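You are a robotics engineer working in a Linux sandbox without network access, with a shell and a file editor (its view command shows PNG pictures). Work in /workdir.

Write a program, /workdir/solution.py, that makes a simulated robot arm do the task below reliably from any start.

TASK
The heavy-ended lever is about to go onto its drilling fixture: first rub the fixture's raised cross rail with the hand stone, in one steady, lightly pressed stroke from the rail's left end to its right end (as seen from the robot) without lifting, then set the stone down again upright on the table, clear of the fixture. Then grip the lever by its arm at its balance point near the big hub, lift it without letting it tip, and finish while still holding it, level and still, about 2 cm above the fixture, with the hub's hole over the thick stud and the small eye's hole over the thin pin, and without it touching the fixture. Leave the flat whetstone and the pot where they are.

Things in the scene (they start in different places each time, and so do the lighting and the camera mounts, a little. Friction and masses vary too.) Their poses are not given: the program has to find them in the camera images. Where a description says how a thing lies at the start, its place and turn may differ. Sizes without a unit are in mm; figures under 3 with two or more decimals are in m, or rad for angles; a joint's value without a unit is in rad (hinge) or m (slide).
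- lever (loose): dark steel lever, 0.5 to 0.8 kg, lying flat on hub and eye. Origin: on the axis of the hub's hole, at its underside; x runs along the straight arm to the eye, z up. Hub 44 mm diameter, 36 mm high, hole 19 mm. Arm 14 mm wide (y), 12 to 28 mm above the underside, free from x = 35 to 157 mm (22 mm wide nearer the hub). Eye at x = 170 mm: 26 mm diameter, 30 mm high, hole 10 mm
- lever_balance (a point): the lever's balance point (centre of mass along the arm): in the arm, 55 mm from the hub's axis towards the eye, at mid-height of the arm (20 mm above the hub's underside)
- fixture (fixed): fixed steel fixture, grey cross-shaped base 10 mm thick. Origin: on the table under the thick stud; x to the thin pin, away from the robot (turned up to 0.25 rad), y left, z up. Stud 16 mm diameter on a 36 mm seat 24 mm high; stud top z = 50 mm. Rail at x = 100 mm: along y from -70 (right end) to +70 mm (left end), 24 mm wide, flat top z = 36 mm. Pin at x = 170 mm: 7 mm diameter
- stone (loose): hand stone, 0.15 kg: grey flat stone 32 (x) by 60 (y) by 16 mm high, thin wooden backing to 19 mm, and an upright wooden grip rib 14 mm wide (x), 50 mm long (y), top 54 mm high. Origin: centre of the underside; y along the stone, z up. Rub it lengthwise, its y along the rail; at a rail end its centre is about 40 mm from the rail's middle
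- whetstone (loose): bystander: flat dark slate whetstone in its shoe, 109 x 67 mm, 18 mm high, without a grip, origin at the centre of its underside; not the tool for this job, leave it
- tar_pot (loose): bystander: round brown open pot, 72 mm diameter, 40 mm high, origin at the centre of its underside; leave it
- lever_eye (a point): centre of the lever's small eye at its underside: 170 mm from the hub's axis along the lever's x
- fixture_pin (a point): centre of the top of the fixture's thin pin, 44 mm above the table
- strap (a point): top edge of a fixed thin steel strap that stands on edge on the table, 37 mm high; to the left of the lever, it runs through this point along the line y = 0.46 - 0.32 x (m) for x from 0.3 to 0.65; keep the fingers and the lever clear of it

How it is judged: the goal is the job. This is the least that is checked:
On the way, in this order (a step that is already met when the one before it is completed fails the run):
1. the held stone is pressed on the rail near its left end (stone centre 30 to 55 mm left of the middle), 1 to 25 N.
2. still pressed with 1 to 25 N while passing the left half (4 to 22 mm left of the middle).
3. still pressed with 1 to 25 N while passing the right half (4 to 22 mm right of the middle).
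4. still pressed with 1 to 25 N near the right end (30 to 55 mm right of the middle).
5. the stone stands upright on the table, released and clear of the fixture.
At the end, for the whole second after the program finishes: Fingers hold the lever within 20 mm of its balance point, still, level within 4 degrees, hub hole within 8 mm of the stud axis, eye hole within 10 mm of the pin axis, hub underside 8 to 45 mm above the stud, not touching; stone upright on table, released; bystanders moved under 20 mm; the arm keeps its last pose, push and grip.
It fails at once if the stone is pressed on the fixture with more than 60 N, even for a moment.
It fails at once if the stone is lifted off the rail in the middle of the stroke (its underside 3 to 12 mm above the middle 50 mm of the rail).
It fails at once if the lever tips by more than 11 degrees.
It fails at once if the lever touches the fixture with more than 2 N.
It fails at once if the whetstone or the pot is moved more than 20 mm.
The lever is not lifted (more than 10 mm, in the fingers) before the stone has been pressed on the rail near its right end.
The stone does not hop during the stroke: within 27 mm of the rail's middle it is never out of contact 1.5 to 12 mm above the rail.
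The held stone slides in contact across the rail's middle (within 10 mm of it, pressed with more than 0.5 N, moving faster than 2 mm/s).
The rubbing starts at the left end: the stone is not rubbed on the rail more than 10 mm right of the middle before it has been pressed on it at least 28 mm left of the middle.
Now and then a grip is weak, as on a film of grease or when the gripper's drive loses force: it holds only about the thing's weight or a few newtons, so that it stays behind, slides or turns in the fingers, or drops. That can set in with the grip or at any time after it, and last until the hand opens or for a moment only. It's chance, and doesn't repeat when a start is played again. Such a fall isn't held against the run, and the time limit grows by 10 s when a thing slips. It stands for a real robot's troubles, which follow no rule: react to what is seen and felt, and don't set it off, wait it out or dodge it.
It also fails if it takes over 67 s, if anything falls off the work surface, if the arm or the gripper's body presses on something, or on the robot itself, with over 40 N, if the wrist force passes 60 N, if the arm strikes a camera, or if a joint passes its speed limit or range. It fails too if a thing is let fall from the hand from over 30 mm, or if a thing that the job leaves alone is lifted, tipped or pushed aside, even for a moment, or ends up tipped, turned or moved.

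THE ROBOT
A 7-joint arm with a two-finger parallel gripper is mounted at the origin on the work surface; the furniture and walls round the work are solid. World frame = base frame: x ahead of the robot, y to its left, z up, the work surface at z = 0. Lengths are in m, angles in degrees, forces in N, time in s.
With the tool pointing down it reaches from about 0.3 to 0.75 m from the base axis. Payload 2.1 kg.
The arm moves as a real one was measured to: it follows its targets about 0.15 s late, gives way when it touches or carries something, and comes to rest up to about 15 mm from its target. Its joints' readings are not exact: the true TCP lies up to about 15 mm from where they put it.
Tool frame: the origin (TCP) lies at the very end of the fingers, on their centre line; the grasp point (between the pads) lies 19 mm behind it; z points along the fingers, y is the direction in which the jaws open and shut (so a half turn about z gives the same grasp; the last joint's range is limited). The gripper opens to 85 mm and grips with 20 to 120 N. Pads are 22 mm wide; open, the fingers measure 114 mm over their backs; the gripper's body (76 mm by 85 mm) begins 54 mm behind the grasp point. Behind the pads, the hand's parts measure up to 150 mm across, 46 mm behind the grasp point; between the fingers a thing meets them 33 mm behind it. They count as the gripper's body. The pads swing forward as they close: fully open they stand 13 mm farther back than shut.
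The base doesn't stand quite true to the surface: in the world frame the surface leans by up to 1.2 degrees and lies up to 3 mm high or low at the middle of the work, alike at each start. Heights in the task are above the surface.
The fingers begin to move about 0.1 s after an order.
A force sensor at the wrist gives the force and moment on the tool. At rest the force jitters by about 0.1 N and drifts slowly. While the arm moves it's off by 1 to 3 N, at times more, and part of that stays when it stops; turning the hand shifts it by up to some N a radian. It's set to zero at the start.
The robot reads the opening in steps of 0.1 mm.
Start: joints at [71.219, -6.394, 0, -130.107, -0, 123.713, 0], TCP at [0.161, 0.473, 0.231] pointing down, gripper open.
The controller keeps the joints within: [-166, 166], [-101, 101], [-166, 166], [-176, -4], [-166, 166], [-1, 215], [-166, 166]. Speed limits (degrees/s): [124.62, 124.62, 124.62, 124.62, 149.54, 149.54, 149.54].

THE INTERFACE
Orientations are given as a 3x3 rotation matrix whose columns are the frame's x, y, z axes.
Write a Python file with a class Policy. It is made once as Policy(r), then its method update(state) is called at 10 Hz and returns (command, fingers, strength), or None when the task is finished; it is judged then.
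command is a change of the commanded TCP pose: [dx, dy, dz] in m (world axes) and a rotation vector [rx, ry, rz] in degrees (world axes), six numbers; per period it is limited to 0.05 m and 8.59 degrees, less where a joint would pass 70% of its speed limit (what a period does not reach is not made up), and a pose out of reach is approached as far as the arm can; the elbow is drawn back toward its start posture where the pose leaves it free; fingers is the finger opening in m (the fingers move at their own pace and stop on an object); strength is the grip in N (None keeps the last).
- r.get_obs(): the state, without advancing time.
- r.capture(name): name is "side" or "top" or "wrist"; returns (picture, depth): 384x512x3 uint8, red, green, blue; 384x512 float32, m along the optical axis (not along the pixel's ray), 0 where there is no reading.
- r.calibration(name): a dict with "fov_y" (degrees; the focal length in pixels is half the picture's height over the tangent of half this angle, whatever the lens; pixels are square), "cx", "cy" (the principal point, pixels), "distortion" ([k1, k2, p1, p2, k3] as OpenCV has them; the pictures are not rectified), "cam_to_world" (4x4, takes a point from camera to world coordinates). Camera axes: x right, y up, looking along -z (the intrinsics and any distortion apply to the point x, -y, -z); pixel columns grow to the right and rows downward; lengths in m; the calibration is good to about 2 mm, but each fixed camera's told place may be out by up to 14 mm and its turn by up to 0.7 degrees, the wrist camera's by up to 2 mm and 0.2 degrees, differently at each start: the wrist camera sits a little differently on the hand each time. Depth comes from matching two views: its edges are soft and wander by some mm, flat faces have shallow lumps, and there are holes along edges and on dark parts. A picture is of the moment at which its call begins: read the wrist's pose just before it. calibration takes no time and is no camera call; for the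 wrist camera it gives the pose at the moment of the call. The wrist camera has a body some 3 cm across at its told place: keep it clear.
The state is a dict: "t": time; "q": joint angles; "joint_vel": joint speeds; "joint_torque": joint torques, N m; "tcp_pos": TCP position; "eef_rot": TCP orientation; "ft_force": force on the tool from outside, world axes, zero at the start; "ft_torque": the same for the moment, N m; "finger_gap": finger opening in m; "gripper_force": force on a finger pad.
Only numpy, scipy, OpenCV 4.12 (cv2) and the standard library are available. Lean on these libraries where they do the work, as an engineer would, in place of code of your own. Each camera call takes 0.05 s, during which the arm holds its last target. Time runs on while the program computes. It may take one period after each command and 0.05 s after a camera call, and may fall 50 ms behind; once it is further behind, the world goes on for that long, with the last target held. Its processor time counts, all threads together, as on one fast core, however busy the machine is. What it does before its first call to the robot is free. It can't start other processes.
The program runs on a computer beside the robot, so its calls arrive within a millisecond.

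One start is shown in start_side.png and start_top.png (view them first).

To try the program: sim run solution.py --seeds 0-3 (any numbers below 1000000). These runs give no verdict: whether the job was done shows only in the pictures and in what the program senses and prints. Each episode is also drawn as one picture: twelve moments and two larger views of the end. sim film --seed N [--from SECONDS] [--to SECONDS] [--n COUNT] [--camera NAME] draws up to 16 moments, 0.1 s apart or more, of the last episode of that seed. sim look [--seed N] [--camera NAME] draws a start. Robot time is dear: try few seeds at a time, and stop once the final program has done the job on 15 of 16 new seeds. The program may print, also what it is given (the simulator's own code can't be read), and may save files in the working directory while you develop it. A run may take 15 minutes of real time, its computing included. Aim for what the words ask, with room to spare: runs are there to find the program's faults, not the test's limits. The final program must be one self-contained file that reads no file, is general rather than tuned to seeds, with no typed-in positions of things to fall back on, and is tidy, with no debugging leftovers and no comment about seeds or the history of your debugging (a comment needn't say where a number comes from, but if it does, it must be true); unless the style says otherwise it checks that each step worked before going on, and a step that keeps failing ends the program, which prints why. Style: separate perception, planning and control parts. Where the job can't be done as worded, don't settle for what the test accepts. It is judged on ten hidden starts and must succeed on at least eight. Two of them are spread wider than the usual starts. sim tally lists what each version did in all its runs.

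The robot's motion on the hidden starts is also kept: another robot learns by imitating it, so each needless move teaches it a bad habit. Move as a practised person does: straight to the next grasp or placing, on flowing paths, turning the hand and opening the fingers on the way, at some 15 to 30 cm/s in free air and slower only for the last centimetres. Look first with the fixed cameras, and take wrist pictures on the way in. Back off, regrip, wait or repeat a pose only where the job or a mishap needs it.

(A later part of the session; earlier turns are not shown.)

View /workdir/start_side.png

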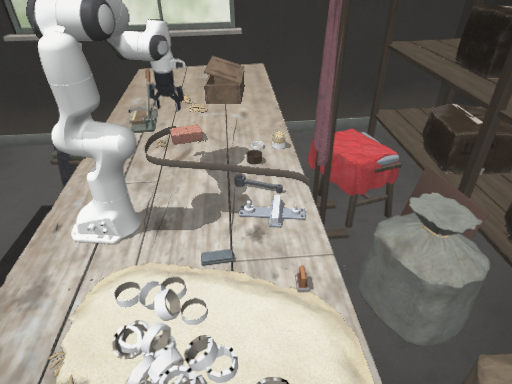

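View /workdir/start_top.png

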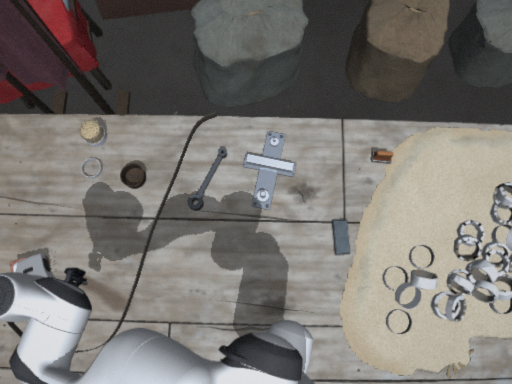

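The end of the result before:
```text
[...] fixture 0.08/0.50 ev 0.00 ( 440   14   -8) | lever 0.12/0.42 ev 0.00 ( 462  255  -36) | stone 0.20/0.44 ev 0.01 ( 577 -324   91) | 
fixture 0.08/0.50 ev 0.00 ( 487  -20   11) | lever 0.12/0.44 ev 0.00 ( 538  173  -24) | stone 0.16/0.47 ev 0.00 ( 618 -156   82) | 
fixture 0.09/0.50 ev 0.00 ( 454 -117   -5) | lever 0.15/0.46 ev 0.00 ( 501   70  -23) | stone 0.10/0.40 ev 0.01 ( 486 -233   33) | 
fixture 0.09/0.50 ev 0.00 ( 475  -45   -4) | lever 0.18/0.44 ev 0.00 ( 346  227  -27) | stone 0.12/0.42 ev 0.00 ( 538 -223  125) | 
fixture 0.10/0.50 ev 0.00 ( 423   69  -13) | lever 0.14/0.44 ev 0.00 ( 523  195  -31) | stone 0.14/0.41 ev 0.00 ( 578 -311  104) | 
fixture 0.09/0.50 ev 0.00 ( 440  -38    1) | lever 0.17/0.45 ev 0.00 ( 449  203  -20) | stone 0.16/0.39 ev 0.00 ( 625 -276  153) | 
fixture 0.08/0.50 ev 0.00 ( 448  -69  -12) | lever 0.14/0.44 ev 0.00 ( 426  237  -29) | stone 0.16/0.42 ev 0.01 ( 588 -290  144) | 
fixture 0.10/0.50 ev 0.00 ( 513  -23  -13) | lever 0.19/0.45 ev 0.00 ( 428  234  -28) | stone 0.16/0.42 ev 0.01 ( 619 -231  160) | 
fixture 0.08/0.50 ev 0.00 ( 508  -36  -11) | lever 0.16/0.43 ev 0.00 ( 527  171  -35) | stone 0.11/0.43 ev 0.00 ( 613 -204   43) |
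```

```bash
cd /workdir && wc -l solution.py && cat solution.py | sed -n 1,560p
```

```bash
cd /workdir && sed -n 560,1200p solution.py
```

```text
1114 solution.py
"""Rub the fixture's rail with the hand stone, put the stone down, then hold the lever over the fixture.

Perception fits the parts' known shapes to depth pictures, planning turns part poses into hand poses,
control moves the arm along overlapping smooth moves, and the task part strings the steps together.
Lengths are in m, angles in rad and poses are 4x4 matrices, unless said otherwise.
"""
import copy
from contextlib import suppress
from dataclasses import dataclass

import cv2
import numpy as np
from scipy.optimize import least_squares
from scipy.spatial.transform import Rotation

cv2.setNumThreads(1)
MM = 1e-3
DEG = np.pi / 180


class Mishap(Exception):
    """A step did not work out."""


# ======================================================================================== geometry

def pose(xyz=(0, 0, 0), rotvec=(0, 0, 0)):
    matrix = np.eye(4)
    matrix[:3, :3] = Rotation.from_rotvec(rotvec).as_matrix()
    matrix[:3, 3] = xyz
    return matrix


def flat_pose(x, y, yaw=0.0):
    return pose((x, y, 0), (0, 0, yaw))


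def raised(frame, height):
    return pose((0, 0, height)) @ frame


def at_height(frame, z):
    return raised(frame, z - frame[2, 3])


def turn_about(frame, rotvec):
    """The motion that turns about the frame's origin, in world axes."""
    return pose(frame[:3, 3], rotvec) @ pose(-frame[:3, 3])


def inverse(frame):
    return np.linalg.inv(frame)


def difference(to, start):
    """Shift and turn, in world axes, that take one pose to another."""
    return np.r_[to[:3, 3] - start[:3, 3], Rotation.from_matrix(to[:3, :3] @ start[:3, :3].T).as_rotvec()]


def displaced(frame, change):
    return pose(change[:3]) @ turn_about(frame, change[3:]) @ frame


def to_local(frame, points):
    return (points - frame[:3, 3]) @ frame[:3, :3]


def yaw_of(frame):
    return np.arctan2(frame[1, 0], frame[0, 0])


def tilt_between(a, b):
    return np.arccos(np.clip(a[:3, 2] @ b[:3, 2], -1, 1))


def plan_gap(a, b):
    return np.linalg.norm(a[:2, 3] - b[:2, 3])


def hand_pose(state):
    frame = np.eye(4)
    frame[:3, :3], frame[:3, 3] = state["eef_rot"], state["tcp_pos"]
    return frame


def bearing_of(hand):
    return np.arctan2(hand[1, 3], hand[0, 3])


def to_coordinates(hand):
    """Position, lean from straight down (two angles) and yaw, which is kept within half a turn of the bearing."""
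    lean = np.cross([0, 0, -1], hand[:3, 2]) / np.sinc(tilt_between(hand, DOWN) / np.pi)
    wrist = yaw_of(pose(rotvec=-lean) @ hand) - bearing_of(hand)
    return np.r_[hand[:3, 3], lean[:2], bearing_of(hand) + (wrist + np.pi) % (2 * np.pi) - np.pi]


def from_coordinates(values):
    return pose(values[:3], (*values[3:5], 0)) @ flat_pose(0, 0, values[5]) @ DOWN


DOWN = pose(rotvec=(np.pi, 0, 0))
HALF_TURN = flat_pose(0, 0, np.pi)


class Shape:
    """Boxes (x0, x1, half width, z0, z1) and upright tubes (x, outer radius, inner radius, top), in mm."""

    def __init__(self, name, boxes, tubes=()):
        self.name = name
        self.boxes = np.reshape(boxes, (-1, 5)) * MM
        self.tubes = np.reshape(tubes, (-1, 4)) * MM
        centres, radii = self.tubes[:, :2].T
        ends = np.r_[self.boxes[:, :2].ravel(), centres - radii, centres + radii]
        self.middle = (ends.min() + ends.max()) / 2
        self.radius = np.hypot(np.ptp(ends) / 2, self.boxes[:, 2].max())

    @staticmethod
    def _corner(a, b):
        return np.hypot(np.maximum(a, 0), np.maximum(b, 0)) + np.minimum(np.maximum(a, b), 0)

    def _solids(self, x, y):
        """Each solid's signed distance in plan, with its bottom and top."""
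        for x0, x1, half, z0, z1 in self.boxes:
            yield self._corner(np.maximum(x0 - x, x - x1), np.abs(y) - half), z0, z1
        for centre, outer, inner, top in self.tubes:
            radius = np.hypot(x - centre, y)
            yield (np.maximum(radius - outer, inner - radius) if inner else radius - outer), 0, top

    def near(self, points):
        return np.linalg.norm(points - [self.middle, 0, 0.02], axis=1) < self.radius + 0.03

    def distance(self, points):
        x, y, z = np.moveaxis(points, -1, 0)
        return np.min([self._corner(plan, np.maximum(z0 - z, z - z1)) for plan, z0, z1 in self._solids(x, y)], 0)

    def plan_distance(self, x, y):
        return np.min([plan for plan, _, _ in self._solids(x, y)], 0)

    def height(self, x, y):
        return np.max([(plan < 0) * top for plan, _, top in self._solids(x, y)], 0)


STONE = Shape("stone", [(-16, 16, 30, 0, 16), (-14, 14, 28, 0, 19), (-7, 7, 25, 0, 54)])
LEVER = Shape("lever", [(15, 35, 11, 12, 28), (15, 160, 7, 12, 28)], [(0, 22, 9.5, 36), (170, 13, 5, 30)])
FIXTURE = Shape("fixture", [(-35, 205, 28, 0, 10), (78, 122, 76, 0, 10), (88, 112, 70, 0, 36)],
                [(0, 18, 0, 24), (0, 8, 0, 50), (170, 13, 0, 24), (170, 3.5, 0, 44)])
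FIXTURE_FOOTPRINT = Shape("fixture", [(-35, 205, 76, 0, 10)])
RAIL_TOP = pose((100 * MM, 0, 36 * MM))
STUD_TOP = 50 * MM
LEVER_BALANCE = 55 * MM
# The outline of the stone fallen on its side, and the stone's own pose within that outline.
TOPPLED_OUTLINE = Shape("stone", [(0, 20, 30, 0, 32), (20, 53, 25, 0, 18)])
TOPPLED_POSE = pose((0, 0, 18 * MM), (0, 100 * DEG, 0))


# ====================================================================================== perception

WORK_AREA = np.array([[0.22, -0.50], [0.82, 0.45]])
CELL = 4 * MM
# Which of its x, y, z, roll, pitch and yaw a part is free to change.
ANY_WAY = [0, 1, 2, 3, 4, 5]
ON_TABLE = [0, 1, 5]
# Slides and turns that a part can make between the pads, in the hand's frame.
SLIPS = np.array([pose((x * MM, 0, (z - 15) * MM), (0, turn * DEG, 0)) @ pose((0, 0, 15 * MM))
                  for x in range(-30, 31, 6) for z in range(-6, 31, 6) for turn in range(-40, 41, 10)])


class HeightMap:
    """Heights above the table on a grid whose rows run along x and whose columns run along y."""

    def __init__(self, points, low, high):
        self.low = np.asarray(low)
        size = np.ceil((high - self.low) / CELL).astype(int)
        cells = np.round((points[:, :2] - self.low) / CELL).astype(int)
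        inside = ((cells >= 0) & (cells < size)).all(1)
        index = np.ravel_multi_index(cells[inside].T, size)
        count = np.bincount(index, minlength=size.prod())
        total = np.bincount(index, points[inside, 2], size.prod())
        self.known = (count > 0).reshape(size)
        self.heights = (total / np.maximum(count, 1)).reshape(size)

    @staticmethod
    def reach(shape):
        return int(shape.radius / CELL) + 4

    def coordinates(self):
        return self.low + CELL * np.moveaxis(np.indices(self.known.shape), 0, -1)

    def search(self, shape, yaws):
        """Template match; returns the best pose on the table and its misfit (0 perfect, 1 bare table)."""
        reach = self.reach(shape)
        u, v = (np.indices((2 * reach + 1,) * 2) - reach) * CELL
        heights = np.clip(self.heights, 0, 0.07)
        layers = cv2.merge([(self.known * heights ** k).astype(np.float32) for k in (2, 1, 0)])
        best = None, np.inf
        for yaw in yaws:
            x, y = np.cos(yaw) * u + np.sin(yaw) * v + shape.middle, np.cos(yaw) * v - np.sin(yaw) * u
            model = cv2.GaussianBlur(shape.height(x, y), (0, 0), 0.7)
            judged = shape.plan_distance(x, y) < 3 * CELL
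            # Sum of squared differences, in which an unseen cell costs half as much as bare table.
            kernel = cv2.merge([k.astype(np.float32) for k in (judged, -2 * model, model ** 2 / 2)])
            misfit = cv2.matchTemplate(layers, kernel, cv2.TM_CCORR) / (model ** 2).sum() + 0.5
            least, _, (column, row), _ = cv2.minMaxLoc(misfit)
            if least < best[1]:
                centre = self.low + CELL * (np.array([row, column]) + reach)
                best = flat_pose(*centre, yaw) @ flat_pose(-shape.middle, 0), least
        return best


class View:
    """One depth picture as world points, with the table's plane as this picture shows it."""

    def __init__(self, points, eye, noise, hand=None):
        self.points, self.eye, self.noise, self.hand = points, eye, noise, hand
        self.table = self._fit_table()
        self.on_table = to_local(self.table, points)

    def _fit_table(self):
        near = self.points[(np.abs(self.points[:, 2]) < 0.045) & (np.abs(self.points[:, 1]) < 0.5)]
        if len(near) < 300:
            raise Mishap("the table is not in view")
        near = near[::len(near) // 2500 + 1]
        rows = np.c_[near[:, :2], np.ones(len(near))]
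        triples = np.random.default_rng(0).integers(len(near), size=(400, 3))
        planes = (np.linalg.pinv(rows[triples]) @ near[triples, 2:])[..., 0]
        support = (np.abs(planes @ rows[::3].T - near[::3, 2]) < 2 * self.noise).sum(1)
        plane = planes[np.argmax(support * (np.hypot(planes[:, 0], planes[:, 1]) < 0.09))]
        for _ in range(4):
            inliers = np.abs(rows @ plane - near[:, 2]) < 2 * self.noise
            plane = np.linalg.lstsq(rows[inliers], near[inliers, 2], rcond=None)[0]
        return pose((0, 0, plane[2]), (np.arctan(plane[1]), -np.arctan(plane[0]), 0))

    def without(self, shape, frame):
        """This view less the points of a part already found."""
        local = to_local(frame, self.points)
        near = shape.near(local)
        keep = ~near
        keep[near] = shape.distance(local[near]) > 3 * self.noise + 2 * MM
        rest = copy.copy(self)
        rest.points, rest.on_table = self.points[keep], self.on_table[keep]
        return rest

    def around(self, shape, frame, count):
        """At most `count` of the points above the table that lie about a part."""
        points = self.points[self.on_table[:, 2] > 2 * self.noise + 3 * MM]
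        points = points[shape.near(to_local(frame, points))]
        return points[::len(points) // count + 1]

    def laid_on_table(self, frame):
        local = inverse(self.table) @ frame
        return self.table @ flat_pose(local[0, 3], local[1, 3], yaw_of(local))

    def search(self, shape, yaws, near=None, radius=0.0, level=0.0):
        """Coarse pose of a part lying at a level above the table, in the work area or near a given pose."""
        low, high = WORK_AREA
        if near is not None:
            centre = (inverse(self.table) @ near @ [shape.middle, 0, 0, 1])[:2]
            half = radius + (HeightMap.reach(shape) + 1) * CELL
            low, high = centre - half, centre + half
        found, misfit = HeightMap(self.on_table - [0, 0, level], low, high).search(shape, yaws)
        if misfit > 0.6:
            raise Mishap(f"the {shape.name} is not to be seen")
        return self.table @ raised(found, level)

    def refine(self, shape, guess, free, gate=10 * MM):
        """Fit the shape's surface to the points within the gate of the guess."""
        local = to_local(guess, self.around(shape, guess, 4000))
        local = local[shape.distance(local) < gate]
        if len(local) < 40:
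            raise Mishap(f"the {shape.name} is not where it was expected")
        local = local[::len(local) // 900 + 1]
        units = np.repeat([MM, DEG], 3)

        def moved(values):
            change = np.zeros(6)
            change[free] = values * units[free]
            return pose(change[:3], change[3:])

        def residuals(values):
            return np.r_[shape.distance(to_local(moved(values), local)) / MM, 0.3 * values]

        values = np.zeros(len(free))
        for scale in (gate / 3, max(self.noise, 0.8 * MM)):
            values = least_squares(residuals, values, loss="cauchy", f_scale=scale / MM,
                                   x_scale=5.0, ftol=2e-3, max_nfev=10).x
        return guess @ moved(values)

    def evidence(self, shape, frame):
        """How many points lie on the placed shape, and how many speak against it.

        A point seen through the shape speaks against it in full, one just beside it only a little.
        """
        tolerance = 2 * self.noise + MM
        local, eye = to_local(frame, self.points), to_local(frame, self.eye)
        distances = shape.distance(to_local(frame, self.around(shape, frame, len(local))))
        on, beside = np.sum(np.abs(distances) < tolerance), np.sum((distances > tolerance) & (distances < 10 * MM))
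        rays = (local - eye) / np.linalg.norm(local - eye, axis=1, keepdims=True)
        depth = rays @ ([shape.middle, 0, 0.02] - eye)
        aimed = np.flatnonzero(shape.near(eye + rays * depth[:, None]))
        step = len(aimed) // 700 + 1
        samples = local[aimed[::step], None] - rays[aimed[::step], None] * np.arange(0, 0.12, 6 * MM)[:, None]
        through = step * np.sum(shape.distance(samples).min(1) < -tolerance)
        return on, through + 0.25 * beside

    def fit(self, shape, guess, free=ANY_WAY):
        """A refined pose that the picture bears out."""
        found = self.refine(shape, guess, free)
        on, against = self.evidence(shape, found)
        if on < 40 or against > 0.2 * on:
            raise Mishap(f"the {shape.name} is not where it was expected")
        return found

    def fit_lying(self, shape, guess):
        return self.fit(shape, self.laid_on_table(guess), ON_TABLE)

    def locate(self, shape, known):
        """A part on the table within a few centimetres and degrees of a known pose."""
        return self.fit_lying(shape, self.search(shape, yaw_of(known) + np.arange(-8, 9, 4) * DEG, known, 40 * MM))

    def fit_held(self, shape, in_hand):
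        """The pose in the hand of a held part, even if it has slipped far from its last one."""
        free = [0, 1, 2, 3 + np.argmax(np.abs(in_hand[1, :3]))]  # it can turn only about the jaws' axis
        with suppress(Mishap):
            return inverse(self.hand) @ self.fit(shape, self.hand @ in_hand, free)
        guesses, points = self.hand @ SLIPS @ in_hand, self.around(shape, self.hand @ in_hand, 200)
        hits = np.abs(shape.distance((points - guesses[:, None, :3, 3]) @ guesses[:, :3, :3])) < 2.5 * MM
        return inverse(self.hand) @ self.fit(shape, guesses[np.argmax(hits.sum(1))], free)

    def find_fallen(self, shape, near):
        """A part that came down near a given pose: on the table or on the fixture, level, leaning or toppled."""
        ways = [(shape, np.eye(4), level * MM, 90) for level in (0, 12, 24, 36)]
        if shape is STONE:
            ways += [(TOPPLED_OUTLINE, TOPPLED_POSE, level * MM, 180) for level in (0, 10)]
        options = []
        for outline, within, level, turn in ways:
            with suppress(Mishap):
                guess = self.search(outline, yaw_of(near) + np.arange(-turn, turn, 10) * DEG, near, 0.13, level)
                options.append(self.fit(shape, self.refine(shape, guess @ within, ANY_WAY)))
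        options = [option for option in options if (inverse(self.table) @ option)[2, 3] > -4 * MM]
        if not options:
            raise Mishap(f"the fallen {shape.name} is not to be seen")

        def doubt(option):
            on, against = self.evidence(shape, option)
            return (against + 20) / on
        return min(options, key=doubt)


class Cameras:
    """Takes depth pictures and turns them into views."""

    def __init__(self, robot):
        self.robot = robot
        self.rays = {}

    def _points(self, name, step, correction=np.eye(4)):
        calibration = self.robot.calibration(name)
        depth = self.robot.capture(name)[1]
        if name not in self.rays:
            focal = depth.shape[0] / 2 / np.tan(calibration["fov_y"] * DEG / 2)
            matrix = np.array([[focal, 0, calibration["cx"]], [0, focal, calibration["cy"]], [0, 0, 1]])
            rows, columns = np.indices(depth.shape, float)[:, ::step, ::step]
            pixels = np.stack([columns, rows], -1).reshape(-1, 1, 2)
            x, y = cv2.undistortPoints(pixels, matrix, np.array(calibration["distortion"]))[:, 0].T
            self.rays[name] = np.c_[x, -y, -np.ones_like(x)].reshape(*rows.shape, 3)
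        depth = depth[::step, ::step]
        camera = correction @ calibration["cam_to_world"]
        return (self.rays[name] * depth[..., None]) @ camera[:3, :3].T + camera[:3, 3], depth > 0, camera[:3, 3]

    def top(self):
        points, valid, eye = self._points("top", 1)
        valid &= ((points[..., :2] > WORK_AREA[0]) & (points[..., :2] < WORK_AREA[1])).all(-1)
        return View(points[valid], eye, 3 * MM)

    def wrist(self, skew):
        """A view less the gripper; `skew` is the turn by which the hand's orientation is misread."""
        state = self.robot.get_obs()
        correction = turn_about(hand_pose(state), -skew)
        hand = correction @ hand_pose(state)
        points, valid, eye = self._points("wrist", 2, correction)
        x, y, z = np.moveaxis(to_local(hand, points), -1, 0)
        pads = (np.abs(x) < 15 * MM) & (np.abs(y) > state["finger_gap"] / 2 - MM) & (z < 3 * MM)
        body = (np.abs(x) < 45 * MM) & (z < -37 * MM)
        gripper = cv2.dilate((valid & (pads | body)).astype(np.uint8), np.ones((3, 3)))
        return View(points[valid & (gripper == 0)], eye, 0.6 * MM, hand)


def survey(view):
    """Poses of the three parts in the top camera's view."""
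    turns = {FIXTURE: np.arange(-35, 36, 5), LEVER: np.arange(-180, 180, 6), STONE: np.arange(0, 180, 15)}
    parts = {}
    for shape, yaws in turns.items():
        parts[shape] = view.fit_lying(shape, view.search(shape, yaws * DEG))
        view = view.without(shape, parts[shape])
    return parts


# ======================================================================================== planning

@dataclass
class Grasp:
    shape: Shape
    hand: np.ndarray  # in the part's frame
    width: float
    force: float
    weight: float

    @property
    def opening(self):
        return self.width + 22 * MM


BY_RIB = Grasp(STONE, pose((0, 0, 25 * MM), (0, 0, np.pi / 2)) @ DOWN, 14 * MM, 80, 1.5)
BY_ARM = Grasp(LEVER, pose((LEVER_BALANCE, 0, 5 * MM)) @ DOWN, 14 * MM, 100, 6.4)
# A toppled stone is taken slantwise by its ends, rolled over and let go on its edge, to drop onto its face.
# Where the arm cannot lean the hand that way, the stone is first taken from above and turned round.
SLANTWISE, FROM_ABOVE = (
    [Grasp(STONE, pose((x * MM, 0, 9 * MM), (0, -slant * DEG, 0)) @ turn @ DOWN, 60 * MM, 80, 1.5)
     for turn in (np.eye(4), HALF_TURN)] for x, slant in ((6, 67), (12, 100)))
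ON_EDGE = pose((16 * MM, 0, 0), (0, 28 * DEG, 0)) @ flat_pose(-16 * MM, 0)

HOVER = 95 * MM  # the fingertips above a part's underside, before the hand comes down on it
CARRY = 67 * MM  # the carried stone's underside above the table, clear of the whole fixture
RAIL_END = 41 * MM
PRESENTED = pose((0, 0, STUD_TOP + 21 * MM))  # the lever's last pose, in the fixture's frame
WRIST_RANGE = 150 * DEG
WRIST_TO_TCP = 0.28
REACH = 0.74  # of the wrist, in plan


def turning_cost(hand, start):
    """How far the hand must turn from a start, with a penalty for nearing the last joint's limit."""
    yaw = to_coordinates(hand)[5]
    return abs(yaw - to_coordinates(start)[5]) + 10 * (abs(yaw - bearing_of(hand)) > WRIST_RANGE)


def stone_on_rail(fixture, along, hand):
    """The stone lying lengthwise on the rail, `along` to the left of its middle, the way round nearer the hand."""
    stone = fixture @ RAIL_TOP @ flat_pose(0, along)
    return min(stone, stone @ HALF_TURN, key=lambda option: turning_cost(option @ BY_RIB.hand, hand))


def plan_stone_grasp(parts, hand):
    """The stone's pose or its half turn, whichever turns the hand least from here to the rail and the lever."""
    def cost(stone):
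        taking = stone @ BY_RIB.hand
        rubbing = stone_on_rail(parts[FIXTURE], 0, taking) @ BY_RIB.hand
        return (turning_cost(taking, hand) + turning_cost(rubbing, taking)
                + 0.5 * turning_cost(parts[LEVER] @ BY_ARM.hand, rubbing))
    return min(parts[STONE], parts[STONE] @ HALF_TURN, key=cost)


def outward_lean(hand):
    """The sine of the hand's lean away from the robot's base."""
    return -hand[:2, 2] @ hand[:2, 3] / np.linalg.norm(hand[:2, 3])


def can_lean(hand):
    """Whether the wrist is then neither out of reach nor nearly straight."""
    return np.linalg.norm((hand @ [0, 0, -WRIST_TO_TCP, 1])[:2]) < REACH and outward_lean(hand) > -0.4


def plan_righting(stone, place, hand):
    """The next grasp on a toppled stone, and the place and stance in which to let it go."""
    rolling = can_lean(stone @ SLANTWISE[0].hand)
    grasps, stance = (SLANTWISE, ON_EDGE) if rolling else (FROM_ABOVE, TOPPLED_POSE)

    def cost(option):
        grasp, spot = option
        taking, leaving = stone @ grasp.hand, spot @ stance @ grasp.hand
        strain = sum(abs(to_coordinates(each)[5] - bearing_of(each)) for each in (taking, leaving))
        return (0.3 * turning_cost(taking, hand) + turning_cost(leaving, taking) + 0.5 * strain
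                + 4 * abs(outward_lean(spot @ stance @ SLANTWISE[0].hand)))
    spots = [place @ flat_pose(0, 0, yaw * DEG) for yaw in range(0, 360, 15)]
    return *min(((grasp, spot) for grasp in grasps for spot in spots), key=cost), stance


def plan_rest_place(view, parts):
    """A roomy bare spot for the stone near the rail's right end, in the fixture's frame."""
    area = HeightMap(view.without(STONE, parts[STONE]).on_table, *WORK_AREA)
    seen = cv2.GaussianBlur(area.known.astype(float), (0, 0), 1.5)
    heights = cv2.GaussianBlur(area.heights, (0, 0), 1.5) / np.maximum(seen, 1e-6)
    spots = np.c_[area.coordinates().reshape(-1, 2), np.zeros(seen.size)]

    def plan_of(shape):
        return to_local(inverse(view.table) @ parts[shape], spots)[:, :2].T

    vacated = (STONE.plan_distance(*plan_of(STONE)) < 25 * MM).reshape(seen.shape)
    bare = ((seen > 0.3) | vacated) & (heights < 5 * MM) & (heights > -12 * MM)
    room = cv2.distanceTransform(np.pad(bare, 1).astype(np.uint8), cv2.DIST_L2, 5)[1:-1, 1:-1].ravel() * CELL
    x, y = plan_of(FIXTURE)
    shortfall = (np.maximum(65 * MM - room, 0) + np.maximum(80 * MM - FIXTURE_FOOTPRINT.plan_distance(x, y), 0)
                 + np.maximum(120 * MM - LEVER.plan_distance(*plan_of(LEVER)), 0)
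                 + np.maximum(np.linalg.norm(spots, axis=1) - REACH, 0))
    best = np.argmin(np.hypot(x - RAIL_TOP[0, 3], y + RAIL_END) + 20 * shortfall)
    return flat_pose(x[best], y[best])


def plan_vantage(part, shape, hand):
    """A hand pose, pointing down, from which the wrist camera sees all round a part's last known place."""
    x, y = (part @ [shape.middle / 2, 0, 0, 1])[:2]
    return pose((x, y, 170 * MM), (0, 0, to_coordinates(hand)[5])) @ flat_pose(50 * MM, 0) @ DOWN


def place_on_rail(stone, fixture):
    """How far left of the rail's middle the stone lies, or None if it is not lengthwise on the rail."""
    local = inverse(fixture @ RAIL_TOP) @ stone
    x, y, z = local[:3, 3]
    lengthwise = abs(local[1, 1]) > np.cos(20 * DEG)
    return y if lengthwise and abs(x) < 12 * MM and abs(y) < 70 * MM and abs(z) < 6 * MM else None


def is_upright(part):
    return part[2, 2] > np.cos(40 * DEG)


def is_put_away(stone, fixture):
    x, y, z = (inverse(fixture) @ stone)[:3, 3]
    standing = tilt_between(stone, fixture) < 6 * DEG and abs(z) < 10 * MM
    return standing and FIXTURE_FOOTPRINT.plan_distance(x, y) > 50 * MM


def hole_misses(lever, wanted):
    """How far the hub's hole and the eye's hole are from where they should be."""
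    holes = np.array([[x, 0, 0, 1] for x in LEVER.tubes[:, 0]]).T
    return np.linalg.norm((lever - wanted) @ holes, axis=0)


# ========================================================================================= control

PERIOD = 0.1
LAG = 0.13
TURN_LEAD = 0.07  # the hand's turning lags this much more
INERTIA = 0.007  # the hand's overshoot per unit of deceleration, s^2
TURN_SPEED = 65 * DEG
# The links as modified Denavit-Hartenberg parameters: a, d, alpha in degrees.
LINKS = [(0, 0.333, 0), (0, 0, -90), (0, 0.316, 90), (0.0825, 0, 90), (-0.0825, 0.384, -90), (0, 0, 90),
         (0.088, 0, 90)]
FLANGE_TO_TCP = 0.173
# The arm's servo, modelled as springs with dry friction in the joints.
JOINT_STIFFNESS = np.diag([40, 30, 50, 25, 35, 25, 10.0])
FLANGE_STIFFNESS = np.diag([750, 750, 750, 15, 15, 15.0])
JOINT_FRICTION = np.array([0.45, 1.25, 0.4, 0.8, 0.65, 0.75, 0.45])
FRICTION_ONSET = np.array([0.2, 0.14, 0.2, 0.18, 0.5, 0.35, 0.35]) * DEG


def jacobians(joints, hand):
    """Jacobians of the TCP and of the flange."""
    frame, axes, origins = np.eye(4), [], []
    for (a, d, alpha), angle in zip(LINKS, joints):
        frame = frame @ pose((a, 0, 0), (alpha * DEG, 0, 0)) @ pose((0, 0, d), (0, 0, angle * DEG))
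        axes.append(frame[:3, 2])
        origins.append(frame[:3, 3])
    points = hand[:3, 3], hand[:3, 3] - FLANGE_TO_TCP * hand[:3, 2]
    return [np.c_[np.cross(axes, point - np.array(origins)), axes].T for point in points]


class Move:
    """A change of the hand's coordinates at steady speed, eased in and out."""
```

```text

    def __init__(self, start, change, speed, ease):
        self.start, self.change, self.ease = start, change, ease
        turning = np.linalg.norm(change[3:] * [1.6, 1.6, 1])  # leaning takes more of the joints than yawing
        self.cruise = max(np.linalg.norm(change[:3]) / speed, turning / TURN_SPEED, ease)

    @property
    def end(self):
        return self.start + self.cruise + self.ease

    def progress(self, time):
        def ramp(t):
            u = min(max(t / self.ease, 0), 1)
            return self.ease * (u ** 3 - u ** 4 / 2) + max(t - self.ease, 0)
        elapsed = min(time, self.end) - self.start
        return (ramp(elapsed) - ramp(elapsed - self.cruise)) / self.cruise

    def cut_short(self, time):
        """Start easing out at the given time."""
        share = min((time - self.start) / self.cruise, 1)
        self.change, self.cruise = self.change * share, self.cruise * share


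class Arm:
    """Follows a sum of overlapping moves, making up for joint friction and for the load on the hand.

    The methods that take time are generators that yield once a period.
    """

    def __init__(self, state):
        self.state, self.time = state, 0.0
        self.sent = hand_pose(state)
        self.origin, self.moves = to_coordinates(self.sent), []
        self.skew = np.zeros(3)  # the turn by which the hand's orientation is misread
        self.trim = np.zeros(6)  # integral of the tracking error; it also makes up for clipped commands
        self.lift = 0.0  # the upward force that the hand is to exert
        self.wanted_force = None  # the wrist force to keep while pressing down
        self.opening, self.shut, self.grip = state["finger_gap"], False, None

    @property
    def hand(self):
        reading = hand_pose(self.state)
        return turn_about(reading, -self.skew) @ reading

    @property
    def goal(self):
        return from_coordinates(self._coordinates(np.inf))

    @property
    def time_left(self):
        return max([move.end for move in self.moves], default=-np.inf) - self.time

    @property
    def force(self):
        return self.state["ft_force"][2]

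    def _coordinates(self, time):
        return self.origin + sum(move.change * move.progress(time) for move in self.moves)

    def reference(self, offset):
        return from_coordinates(self._coordinates(self.time + offset))

    def move(self, goal, speed=0.28, ease=0.45):
        """Head for a new goal; moves still under way run on and blend into this one."""
        self.moves.append(Move(self.time, to_coordinates(goal) - self._coordinates(np.inf), speed, ease))

    def halt(self, at):
        self.origin, self.moves = to_coordinates(at), []

    def stop(self):
        """Stop at once on the way down, and smoothly otherwise."""
        if self.goal[2, 3] < self.hand[2, 3] - 8 * MM:
            self.halt(self.hand)
        for move in self.moves:
            move.cut_short(self.time + PERIOD / 2)

    def add_skew(self, rotvec):
        self.skew += rotvec
        self.origin[3:] -= rotvec

    def sense(self, state):
        self.time += min(state["t"] - self.state["t"], 1.6 * PERIOD)
        self.state = state

    def command(self):
        hand, next_pose, due = self.hand, self.reference(PERIOD), self.reference(-LAG)
        ahead, behind, motion = difference(next_pose, hand), difference(due, hand), difference(next_pose, due)
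        if self.wanted_force is not None:
            ahead[2] = behind[2] = 0
            self.lift = np.clip(self.lift + 0.2 * np.clip(self.force - self.wanted_force, -6, 6), -16, 0)
        calm = np.exp(-np.linalg.norm(motion[:3]) / (15 * MM) - np.linalg.norm(motion[3:]) / (5 * DEG))
        blocked = self.force > 14 or np.linalg.norm(self.state["ft_force"]) > 25
        if not blocked:
            self.trim += 0.16 * calm * behind

        tcp, flange = jacobians(self.state["q"], hand)
        friction = JOINT_FRICTION * np.clip(np.linalg.pinv(tcp) @ ahead / FRICTION_ONSET, -1, 1)
        stiffness = JOINT_STIFFNESS + flange.T @ FLANGE_STIFFNESS @ flange
        give = tcp @ np.linalg.solve(stiffness, friction + tcp[2] * self.lift)

        before, now, after, lead = (self._coordinates(self.time + t) for t in (-PERIOD, 0, PERIOD, PERIOD + TURN_LEAD))
        position = (after + INERTIA * (before - 2 * now + after) / PERIOD ** 2)[:3]
        target = displaced(from_coordinates(np.r_[position, lead[3:]]), self.trim + give)

        step = difference(turn_about(target, self.skew) @ target, self.sent)
        step /= max(1, np.linalg.norm(step[:3]) / 0.048, np.linalg.norm(step[3:]) / (8.2 * DEG))
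        self.sent = displaced(self.sent, step)
        return np.r_[step[:3], step[3:] / DEG], 0.0 if self.shut else self.opening, self.grip

    def run_until(self, time_left):
        while self.time_left > time_left:
            yield

    def settle(self, distance, angle, patience, still=False):
        """Finish the moves and give the hand some time to arrive at the goal."""
        yield from self.run_until(0)
        end = self.time + patience
        while self.time < end:
            error = difference(self.goal, self.hand)
            arrived = np.linalg.norm(error[:3]) < distance and np.linalg.norm(error[3:]) < angle
            if arrived and not (still and np.abs(self.state["joint_vel"]).max() > 1.0):
                return
            yield

    def touch_down(self, contact):
        """Lower the hand to about the given pose until it feels support; returns the force without contact."""
        self.move(raised(contact, min(7 * MM, self.goal[2, 3] - contact[2, 3])), 0.15, 0.4)
        creeping, free = False, [self.force]
        while self.time_left > -0.3:
            if not creeping and self.time_left < 0.25:
                self.move(raised(contact, -14 * MM), 0.016, 0.2)
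                creeping = True
            yield
            close = self.hand[2, 3] < contact[2, 3] + 6 * MM
            if self.force - np.median(free[-5:]) > (3 if close else 7):
                self.halt(at_height(self.goal, self.hand[2, 3]))
                return np.median(free[-5:])
            free.append(self.force)
        raise Mishap("nothing was felt under the held part")

    def press(self, free_force, force, weight):
        """Start pressing a held part of the given weight on its support."""
        self.wanted_force, self.lift = free_force + force, weight - force
        for _ in range(15):
            yield
            if self.force - free_force > force / 2:
                return
        raise Mishap("the pressing force does not build up")

    def carry(self, weight):
        self.wanted_force, self.lift = None, weight

    def close_fingers(self, grip):
        self.shut, self.grip = True, grip
        for _ in range(10):
            gap = self.state["finger_gap"]
            yield
            stopped = gap < self.opening - 5 * MM and gap - self.state["finger_gap"] < 0.5 * MM
            if stopped or self.state["gripper_force"] > 0.9 * grip:
                return

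    def open_fingers(self):
        self.shut = False
        self.carry(0.0)
        for _ in range(12):
            if self.state["finger_gap"] > self.opening - 13 * MM:
                return
            yield
        raise Mishap("the fingers do not open")


# ============================================================================================ task

RUB_FORCE = 8.0
RUB_SPEED = 0.045
BUMP_FORCE = 22.0
ATTEMPTS = 6


class Hold:
    """What is known about the part in the fingers."""

    def __init__(self, grasp, origin):
        self.grasp, self.shape, self.in_hand = grasp, grasp.shape, inverse(grasp.hand)
        self.refuges = [origin]  # where the part can be put down if it slips
        self.airborne = False
        self.trusted = True  # no slip has been acted on yet
        self.weak_periods = 0

    def feel(self, state):
        """The mishap that the fingers report, if any."""
        if state["finger_gap"] < self.grasp.width - 6 * MM:
            self.airborne = False
            return Mishap(f"the {self.shape.name} has left the fingers")
        self.weak_periods = self.weak_periods + 1 if state["gripper_force"] < 0.4 * self.grasp.force else 0
        if self.trusted and self.weak_periods >= 2:
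            return Mishap(f"the grip on the {self.shape.name} has lost its force")
        return None

    def see(self, view):
        """Measure the part's pose in the hand; returns how far it has shifted and turned there."""
        previous, self.in_hand = self.in_hand, view.fit_held(self.shape, self.in_hand)
        return self.slip_from(previous)

    def slip_from(self, in_hand):
        return np.linalg.norm((self.in_hand - in_hand) @ self.grasp.hand[:, 3]), tilt_between(self.in_hand, in_hand)

    def require_seated(self):
        shift, turn = self.slip_from(inverse(self.grasp.hand))
        if shift > 10 * MM or turn > 6 * DEG:
            raise Mishap(f"the {self.shape.name} has slid in the fingers")

    def hand_for(self, frame):
        return frame @ inverse(self.in_hand)


class Policy:
    """Runs the job as a generator, one period a call; a mishap is thrown into the step under way."""

    def __init__(self, robot):
        self.robot = robot
        self.cameras = Cameras(robot)
        self.arm = Arm(robot.get_obs())
        self.parts = {}  # where each part was last seen
        self.fallen = set()  # parts that may no longer lie flat on the table
        self.rest_place = None
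        self.hold = None
        self.empty_force = 0.0  # the wrist force just before the fingers closed
        self.aligned = False  # the top camera's poses have been shifted to agree with the arm
        self.skew_known = False
        self.stroke_begun = False
        self.script = self.job()

    def update(self, state):
        arm = self.arm
        last_force = arm.force
        arm.sense(state)
        felt = self.hold and self.hold.feel(state)
        if arm.force > BUMP_FORCE > last_force:
            arm.halt(raised(arm.hand, 5 * MM))
            felt = felt or Mishap("the hand has run into something")
        try:
            if felt:
                self.script.throw(felt)
            else:
                next(self.script)
        except StopIteration:
            return None
        except Mishap as mishap:
            print(f"Giving up: {mishap}.")
            return None
        arm.sense(self.robot.get_obs())
        return arm.command()

    def job(self):
        yield from self.attempt(self.look_over_table)
        yield from self.attempt(self.rub_rail, STONE)
        yield from self.attempt(self.put_stone_away, STONE)
        yield from self.attempt(self.present_lever, LEVER)

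    def attempt(self, step, shape=None):
        name = step.__name__.replace("_", " ")
        for count in range(ATTEMPTS):
            try:
                if count and shape:
                    yield from self.recover(shape)
                yield from step()
                return
            except Mishap as mishap:
                reason = str(mishap)
                print(f"{self.arm.state['t']:.1f} s, {name}: {reason}.")
        raise Mishap(f"'{name}' failed {ATTEMPTS} times, at last because {reason}")

    # --------------------------------------------------------------------------------------- steps

    def look_over_table(self):
        view = self.cameras.top()
        self.parts = survey(view)
        self.rest_place = plan_rest_place(view, self.parts)
        yield

    def rub_rail(self):
        yield from self.pick_stone()
        along = place_on_rail(self.parts[STONE], self.parts[FIXTURE]) if self.skew_known else None
        if along is not None and (self.stroke_begun or along > -8 * MM):
            # Gripped anew on the rail, it stays there: it must not be lifted off the rail's middle.
            free_force = self.empty_force - BY_RIB.weight
        else:
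            self.stroke_begun = False
            yield from self.lift(CARRY)
            yield from self.bring_to_rail()
            free_force = yield from self.lower_onto(stone_on_rail(self.parts[FIXTURE], RAIL_END, self.arm.goal))
        yield from self.arm.press(free_force, RUB_FORCE, BY_RIB.weight)
        if not self.stroke_begun and abs(self.stone_along_rail() - RAIL_END) > 6 * MM:
            yield from self.slide_to(RAIL_END)
        self.stroke_begun = True
        yield from self.slide_to(-RAIL_END)

    def put_stone_away(self):
        arm, parts = self.arm, self.parts
        if not self.hold and not is_put_away(parts[STONE], parts[FIXTURE]):
            yield from self.pick_stone()
        if self.hold:
            place = parts[FIXTURE] @ self.rest_place
            yield from self.lift(CARRY)
            yield from self.set_down(place @ flat_pose(0, 0, yaw_of(parts[STONE]) - yaw_of(place)))
        arm.move(at_height(arm.goal, max(arm.goal[2, 3], parts[STONE][2, 3] + HOVER)), 0.18, 0.4)
        yield from arm.run_until(0.45)
        parts[STONE] = self.look().fit(STONE, parts[STONE])
        if not is_put_away(parts[STONE], parts[FIXTURE]):
            raise Mishap("the stone does not stand clear on the table")
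        yield

    def present_lever(self):
        arm, parts = self.arm, self.parts
        if not is_upright(parts[LEVER]):
            raise Mishap("the lever has rolled over")
        yield from self.pick(BY_ARM)
        yield from self.lift(PRESENTED[2, 3])
        hold = self.hold
        arm.move(hold.hand_for(parts[FIXTURE] @ PRESENTED), 0.2, 0.55)
        yield from arm.run_until(0.55)
        for looks in range(8):
            view = self.look()
            shift, turn = hold.see(view)
            hold.require_seated()
            lever = view.hand @ hold.in_hand
            parts[FIXTURE] = view.without(LEVER, lever).fit_lying(FIXTURE, parts[FIXTURE])
            wanted = parts[FIXTURE] @ PRESENTED
            misses, tilt = hole_misses(lever, wanted), tilt_between(lever, wanted)
            if looks and shift < MM and turn < 0.8 * DEG and misses.max() < 4.5 * MM and tilt < 1.5 * DEG:
                print(f"Done: the lever is held over the fixture, its hub {misses[0] / MM:.1f} mm and its eye "
                      f"{misses[1] / MM:.1f} mm from their places, {tilt / DEG:.1f} degrees from level.")
                return
            arm.move(hold.hand_for(wanted), ease=0.3)
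            yield from arm.settle(2.2 * MM, 0.7 * DEG, 1.0, still=True)
        raise Mishap("the lever does not come to rest over the fixture")

    # ------------------------------------------------------------------------------------- looking

    def look(self):
        return self.cameras.wrist(self.arm.skew)

    def look_past_fixture(self, afresh=False):
        """A view less the fixture, which is found afresh if it was last sighted from elsewhere."""
        view, fixture = self.look(), self.parts[FIXTURE]
        if afresh:
            with suppress(Mishap):
                fixture = view.locate(FIXTURE, fixture)
        return view.without(FIXTURE, fixture)

    def sight(self, shape):
        """Renew the pose of a part at rest."""
        known = self.parts[shape]
        if shape in self.fallen:
            seen = self.look_past_fixture(afresh=True).fit(shape, known)
        else:
            seen = self.look().locate(shape, known)
        if not self.aligned:
            # The top camera and the arm disagree by much the same shift for all the parts.
            shift = pose(seen[:3, 3] - known[:3, 3])
            self.parts.update({other: shift @ frame for other, frame in self.parts.items()})
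            self.aligned = True
        self.parts[shape] = seen

    def stone_along_rail(self):
        """See that the held stone sits well in the fingers and on the rail; returns its place along the rail."""
        view = self.look_past_fixture()
        self.hold.see(view)
        self.hold.require_seated()
        self.parts[STONE] = view.hand @ self.hold.in_hand
        along = place_on_rail(self.parts[STONE], self.parts[FIXTURE])
        if along is None:
            raise Mishap("the stone is not on the rail")
        return along

    # ------------------------------------------------------------------------------------ handling

    def pick(self, grasp):
        arm, parts, shape = self.arm, self.parts, grasp.shape
        arm.opening = grasp.opening

        def hover():
            return at_height(parts[shape] @ grasp.hand, parts[shape][2, 3] + HOVER)

        offset = difference(parts[shape] @ grasp.hand, arm.goal)
        if np.linalg.norm(offset[:2]) > 12 * MM or np.linalg.norm(offset[3:]) > 12 * DEG:
            arm.move(hover())
            # The small stone can hide behind the fingers until the hand is nearly over it.
            yield from arm.run_until(0.2 if shape is STONE else 0.3)
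            self.sight(shape)
            arm.move(hover(), ease=0.3)
        arm.move(parts[shape] @ grasp.hand, 0.16, 0.5)
        force, corrected = arm.force, False
        while arm.time_left > 0:
            if not corrected and arm.time_left < 0.6:
                self.sight(shape)
                arm.move(parts[shape] @ grasp.hand, ease=0.2)
                corrected = True
            if arm.force - force > 12:
                raise Mishap(f"the fingers met something on the way to the {shape.name}")
            yield
        yield from arm.settle(3 * MM, 1.5 * DEG, 1.0)
        if plan_gap(arm.hand, arm.goal) > 10 * MM:
            raise Mishap(f"the hand cannot reach the {shape.name}")
        self.empty_force = arm.force
        yield from arm.close_fingers(grasp.force)
        if abs(arm.state["finger_gap"] - grasp.width) > 5 * MM:
            raise Mishap(f"the fingers did not close on the {shape.name}")
        self.hold = Hold(grasp, parts[shape])
        self.hold.see(self.look_past_fixture())
        self.hold.require_seated()

    def pick_stone(self):
        if not is_upright(self.parts[STONE]):
            yield from self.right_stone()
        self.parts[STONE] = plan_stone_grasp(self.parts, self.arm.goal)
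        yield from self.pick(BY_RIB)

    def lift(self, height):
        """Raise the held part to a height above the table, and see that it comes along."""
        arm, hold = self.arm, self.hold
        rise = max(height - (inverse(self.parts[FIXTURE]) @ arm.goal @ hold.in_hand)[2, 3], 15 * MM)
        hold.airborne = True
        arm.carry(hold.grasp.weight)
        arm.move(raised(arm.goal, rise), 0.16, 0.4)
        yield from arm.run_until(0.4)
        if rise > 40 * MM:
            shift, turn = hold.see(self.look_past_fixture())
            if shift > 5 * MM or turn > 4 * DEG:
                raise Mishap(f"the {hold.shape.name} slips as it is lifted")

    def bring_to_rail(self):
        arm, hold, parts = self.arm, self.hold, self.parts

        def above_left_end():
            start = stone_on_rail(parts[FIXTURE], RAIL_END, arm.goal)
            return hold.hand_for(start @ pose((0, 0, CARRY - RAIL_TOP[2, 3])))

        arm.move(above_left_end(), 0.24, 0.5)
        yield from arm.run_until(0.5)
        view = self.look()
        hold.see(view)
        fixture = view.without(STONE, view.hand @ hold.in_hand).locate(FIXTURE, parts[FIXTURE])
        if not self.skew_known:
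            # The top camera knows the fixture's orientation better than the joint readings know the hand's.
            skew = difference(fixture, parts[FIXTURE])[3:]
            fixture = turn_about(view.hand, -skew) @ fixture
            arm.add_skew(skew)
            self.skew_known = True
        parts[FIXTURE] = fixture
        hold.refuges.append(stone_on_rail(fixture, RAIL_END, arm.goal))
        arm.move(above_left_end(), ease=0.3)
        yield from arm.run_until(0.45)

    def slide_to(self, along):
        """Draw the pressed stone along the rail."""
        arm, hold, fixture = self.arm, self.hold, self.parts[FIXTURE]
        height_error = (inverse(fixture @ RAIL_TOP) @ arm.goal @ hold.in_hand)[2, 3]
        arm.move(raised(hold.hand_for(stone_on_rail(fixture, along, arm.goal)), height_error), RUB_SPEED, 0.35)
        height, in_hand = arm.hand[2, 3], hold.in_hand
        while arm.time_left > -0.15:
            yield
            height += 0.15 * (arm.hand[2, 3] - height)
            if height - arm.hand[2, 3] > 2.5 * MM:
                raise Mishap("the fingers slide down the stone's rib")
        if abs(self.stone_along_rail() - along) > 7 * MM or hold.slip_from(in_hand)[0] > 3 * MM:
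            raise Mishap("the stone has not kept up with the hand")

    def lower_onto(self, place):
        self.hold.refuges = [place]
        free_force = yield from self.arm.touch_down(self.hold.hand_for(place))
        self.hold.airborne = False
        return free_force

    def set_down(self, place, stance=np.eye(4)):
        """Carry the lifted part to a place on the table, lower it there in the given stance and let go."""
        arm, hold = self.arm, self.hold
        hold.refuges = [place @ stance]
        arm.move(hold.hand_for(place @ raised(stance, CARRY)), 0.22)
        yield from arm.run_until(0.4)
        view = self.look()
        hold.see(view)
        yield from self.lower_onto(view.laid_on_table(place) @ stance)
        yield from self.let_go()

    def let_go(self):
        if self.hold:
            self.parts[self.hold.shape] = self.arm.hand @ self.hold.in_hand
        self.hold = None
        yield from self.arm.open_fingers()

    # ------------------------------------------------------------------------------------ recovery

    def recover(self, shape):
        """Put down a slipping part, open the hand and find the part again."""
        self.arm.stop()
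        if self.hold and self.hold.airborne:
            yield from self.put_back()
        yield from self.let_go()
        yield from self.arm.run_until(0)
        yield from self.find_again(shape)

    def put_back(self):
        """Lower the held part onto the nearest safe place."""
        arm, hold = self.arm, self.hold
        hold.trusted = False
        yield from arm.run_until(0.1)
        with suppress(Mishap):
            hold.see(self.look_past_fixture())
        part = arm.goal @ hold.in_hand
        place = min(hold.refuges, key=lambda refuge: plan_gap(refuge, part))
        if plan_gap(place, part) > 12 * MM:
            arm.move(hold.hand_for(at_height(place, max(part[2, 3], self.parts[FIXTURE][2, 3] + CARRY))), 0.2, 0.5)
            yield from arm.run_until(0.3)
            with suppress(Mishap):
                hold.see(self.look_past_fixture())
        elif part[2, 3] - place[2, 3] < 4 * MM:
            return
        yield from self.lower_onto(place)

    def find_again(self, shape):
        """Look for a part that is out of the hand, first from here and then from higher up."""
        arm, parts = self.arm, self.parts
        self.fallen.add(shape)
        view = self.look_past_fixture(afresh=True)
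        for guess in (parts[shape], view.laid_on_table(parts[shape])):
            with suppress(Mishap):
                found = view.fit(shape, view.refine(shape, guess, ANY_WAY))
                if is_upright(found) and tilt_between(arm.goal, DOWN) < 15 * DEG:
                    parts[shape] = found
                    return
        vantage = plan_vantage(parts[shape], shape, arm.goal)
        arm.move(at_height(arm.goal, vantage[2, 3]), 0.2)
        yield from arm.run_until(0.5)
        arm.move(vantage, 0.2)
        yield from arm.run_until(0.1)
        parts[shape] = self.look_past_fixture(afresh=True).find_fallen(shape, parts[shape])

    def right_stone(self):
        """Stand a stone that has fallen on its side upright at its rest place."""
        parts = self.parts
        for _ in range(2):
            if abs(parts[STONE][2, 0]) < np.cos(40 * DEG):
                raise Mishap("the stone lies in a way that it cannot be righted from")
            if parts[STONE][2, 0] > 0:
                parts[STONE] = parts[STONE] @ HALF_TURN
            grasp, place, stance = plan_righting(parts[STONE], parts[FIXTURE] @ self.rest_place, self.arm.goal)
            yield from self.pick(grasp)
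            yield from self.lift(CARRY + 20 * MM)
            yield from self.set_down(place, stance)
            yield from self.find_again(STONE)
            if is_upright(parts[STONE]):
                return
        raise Mishap("the stone did not drop onto its face")
```

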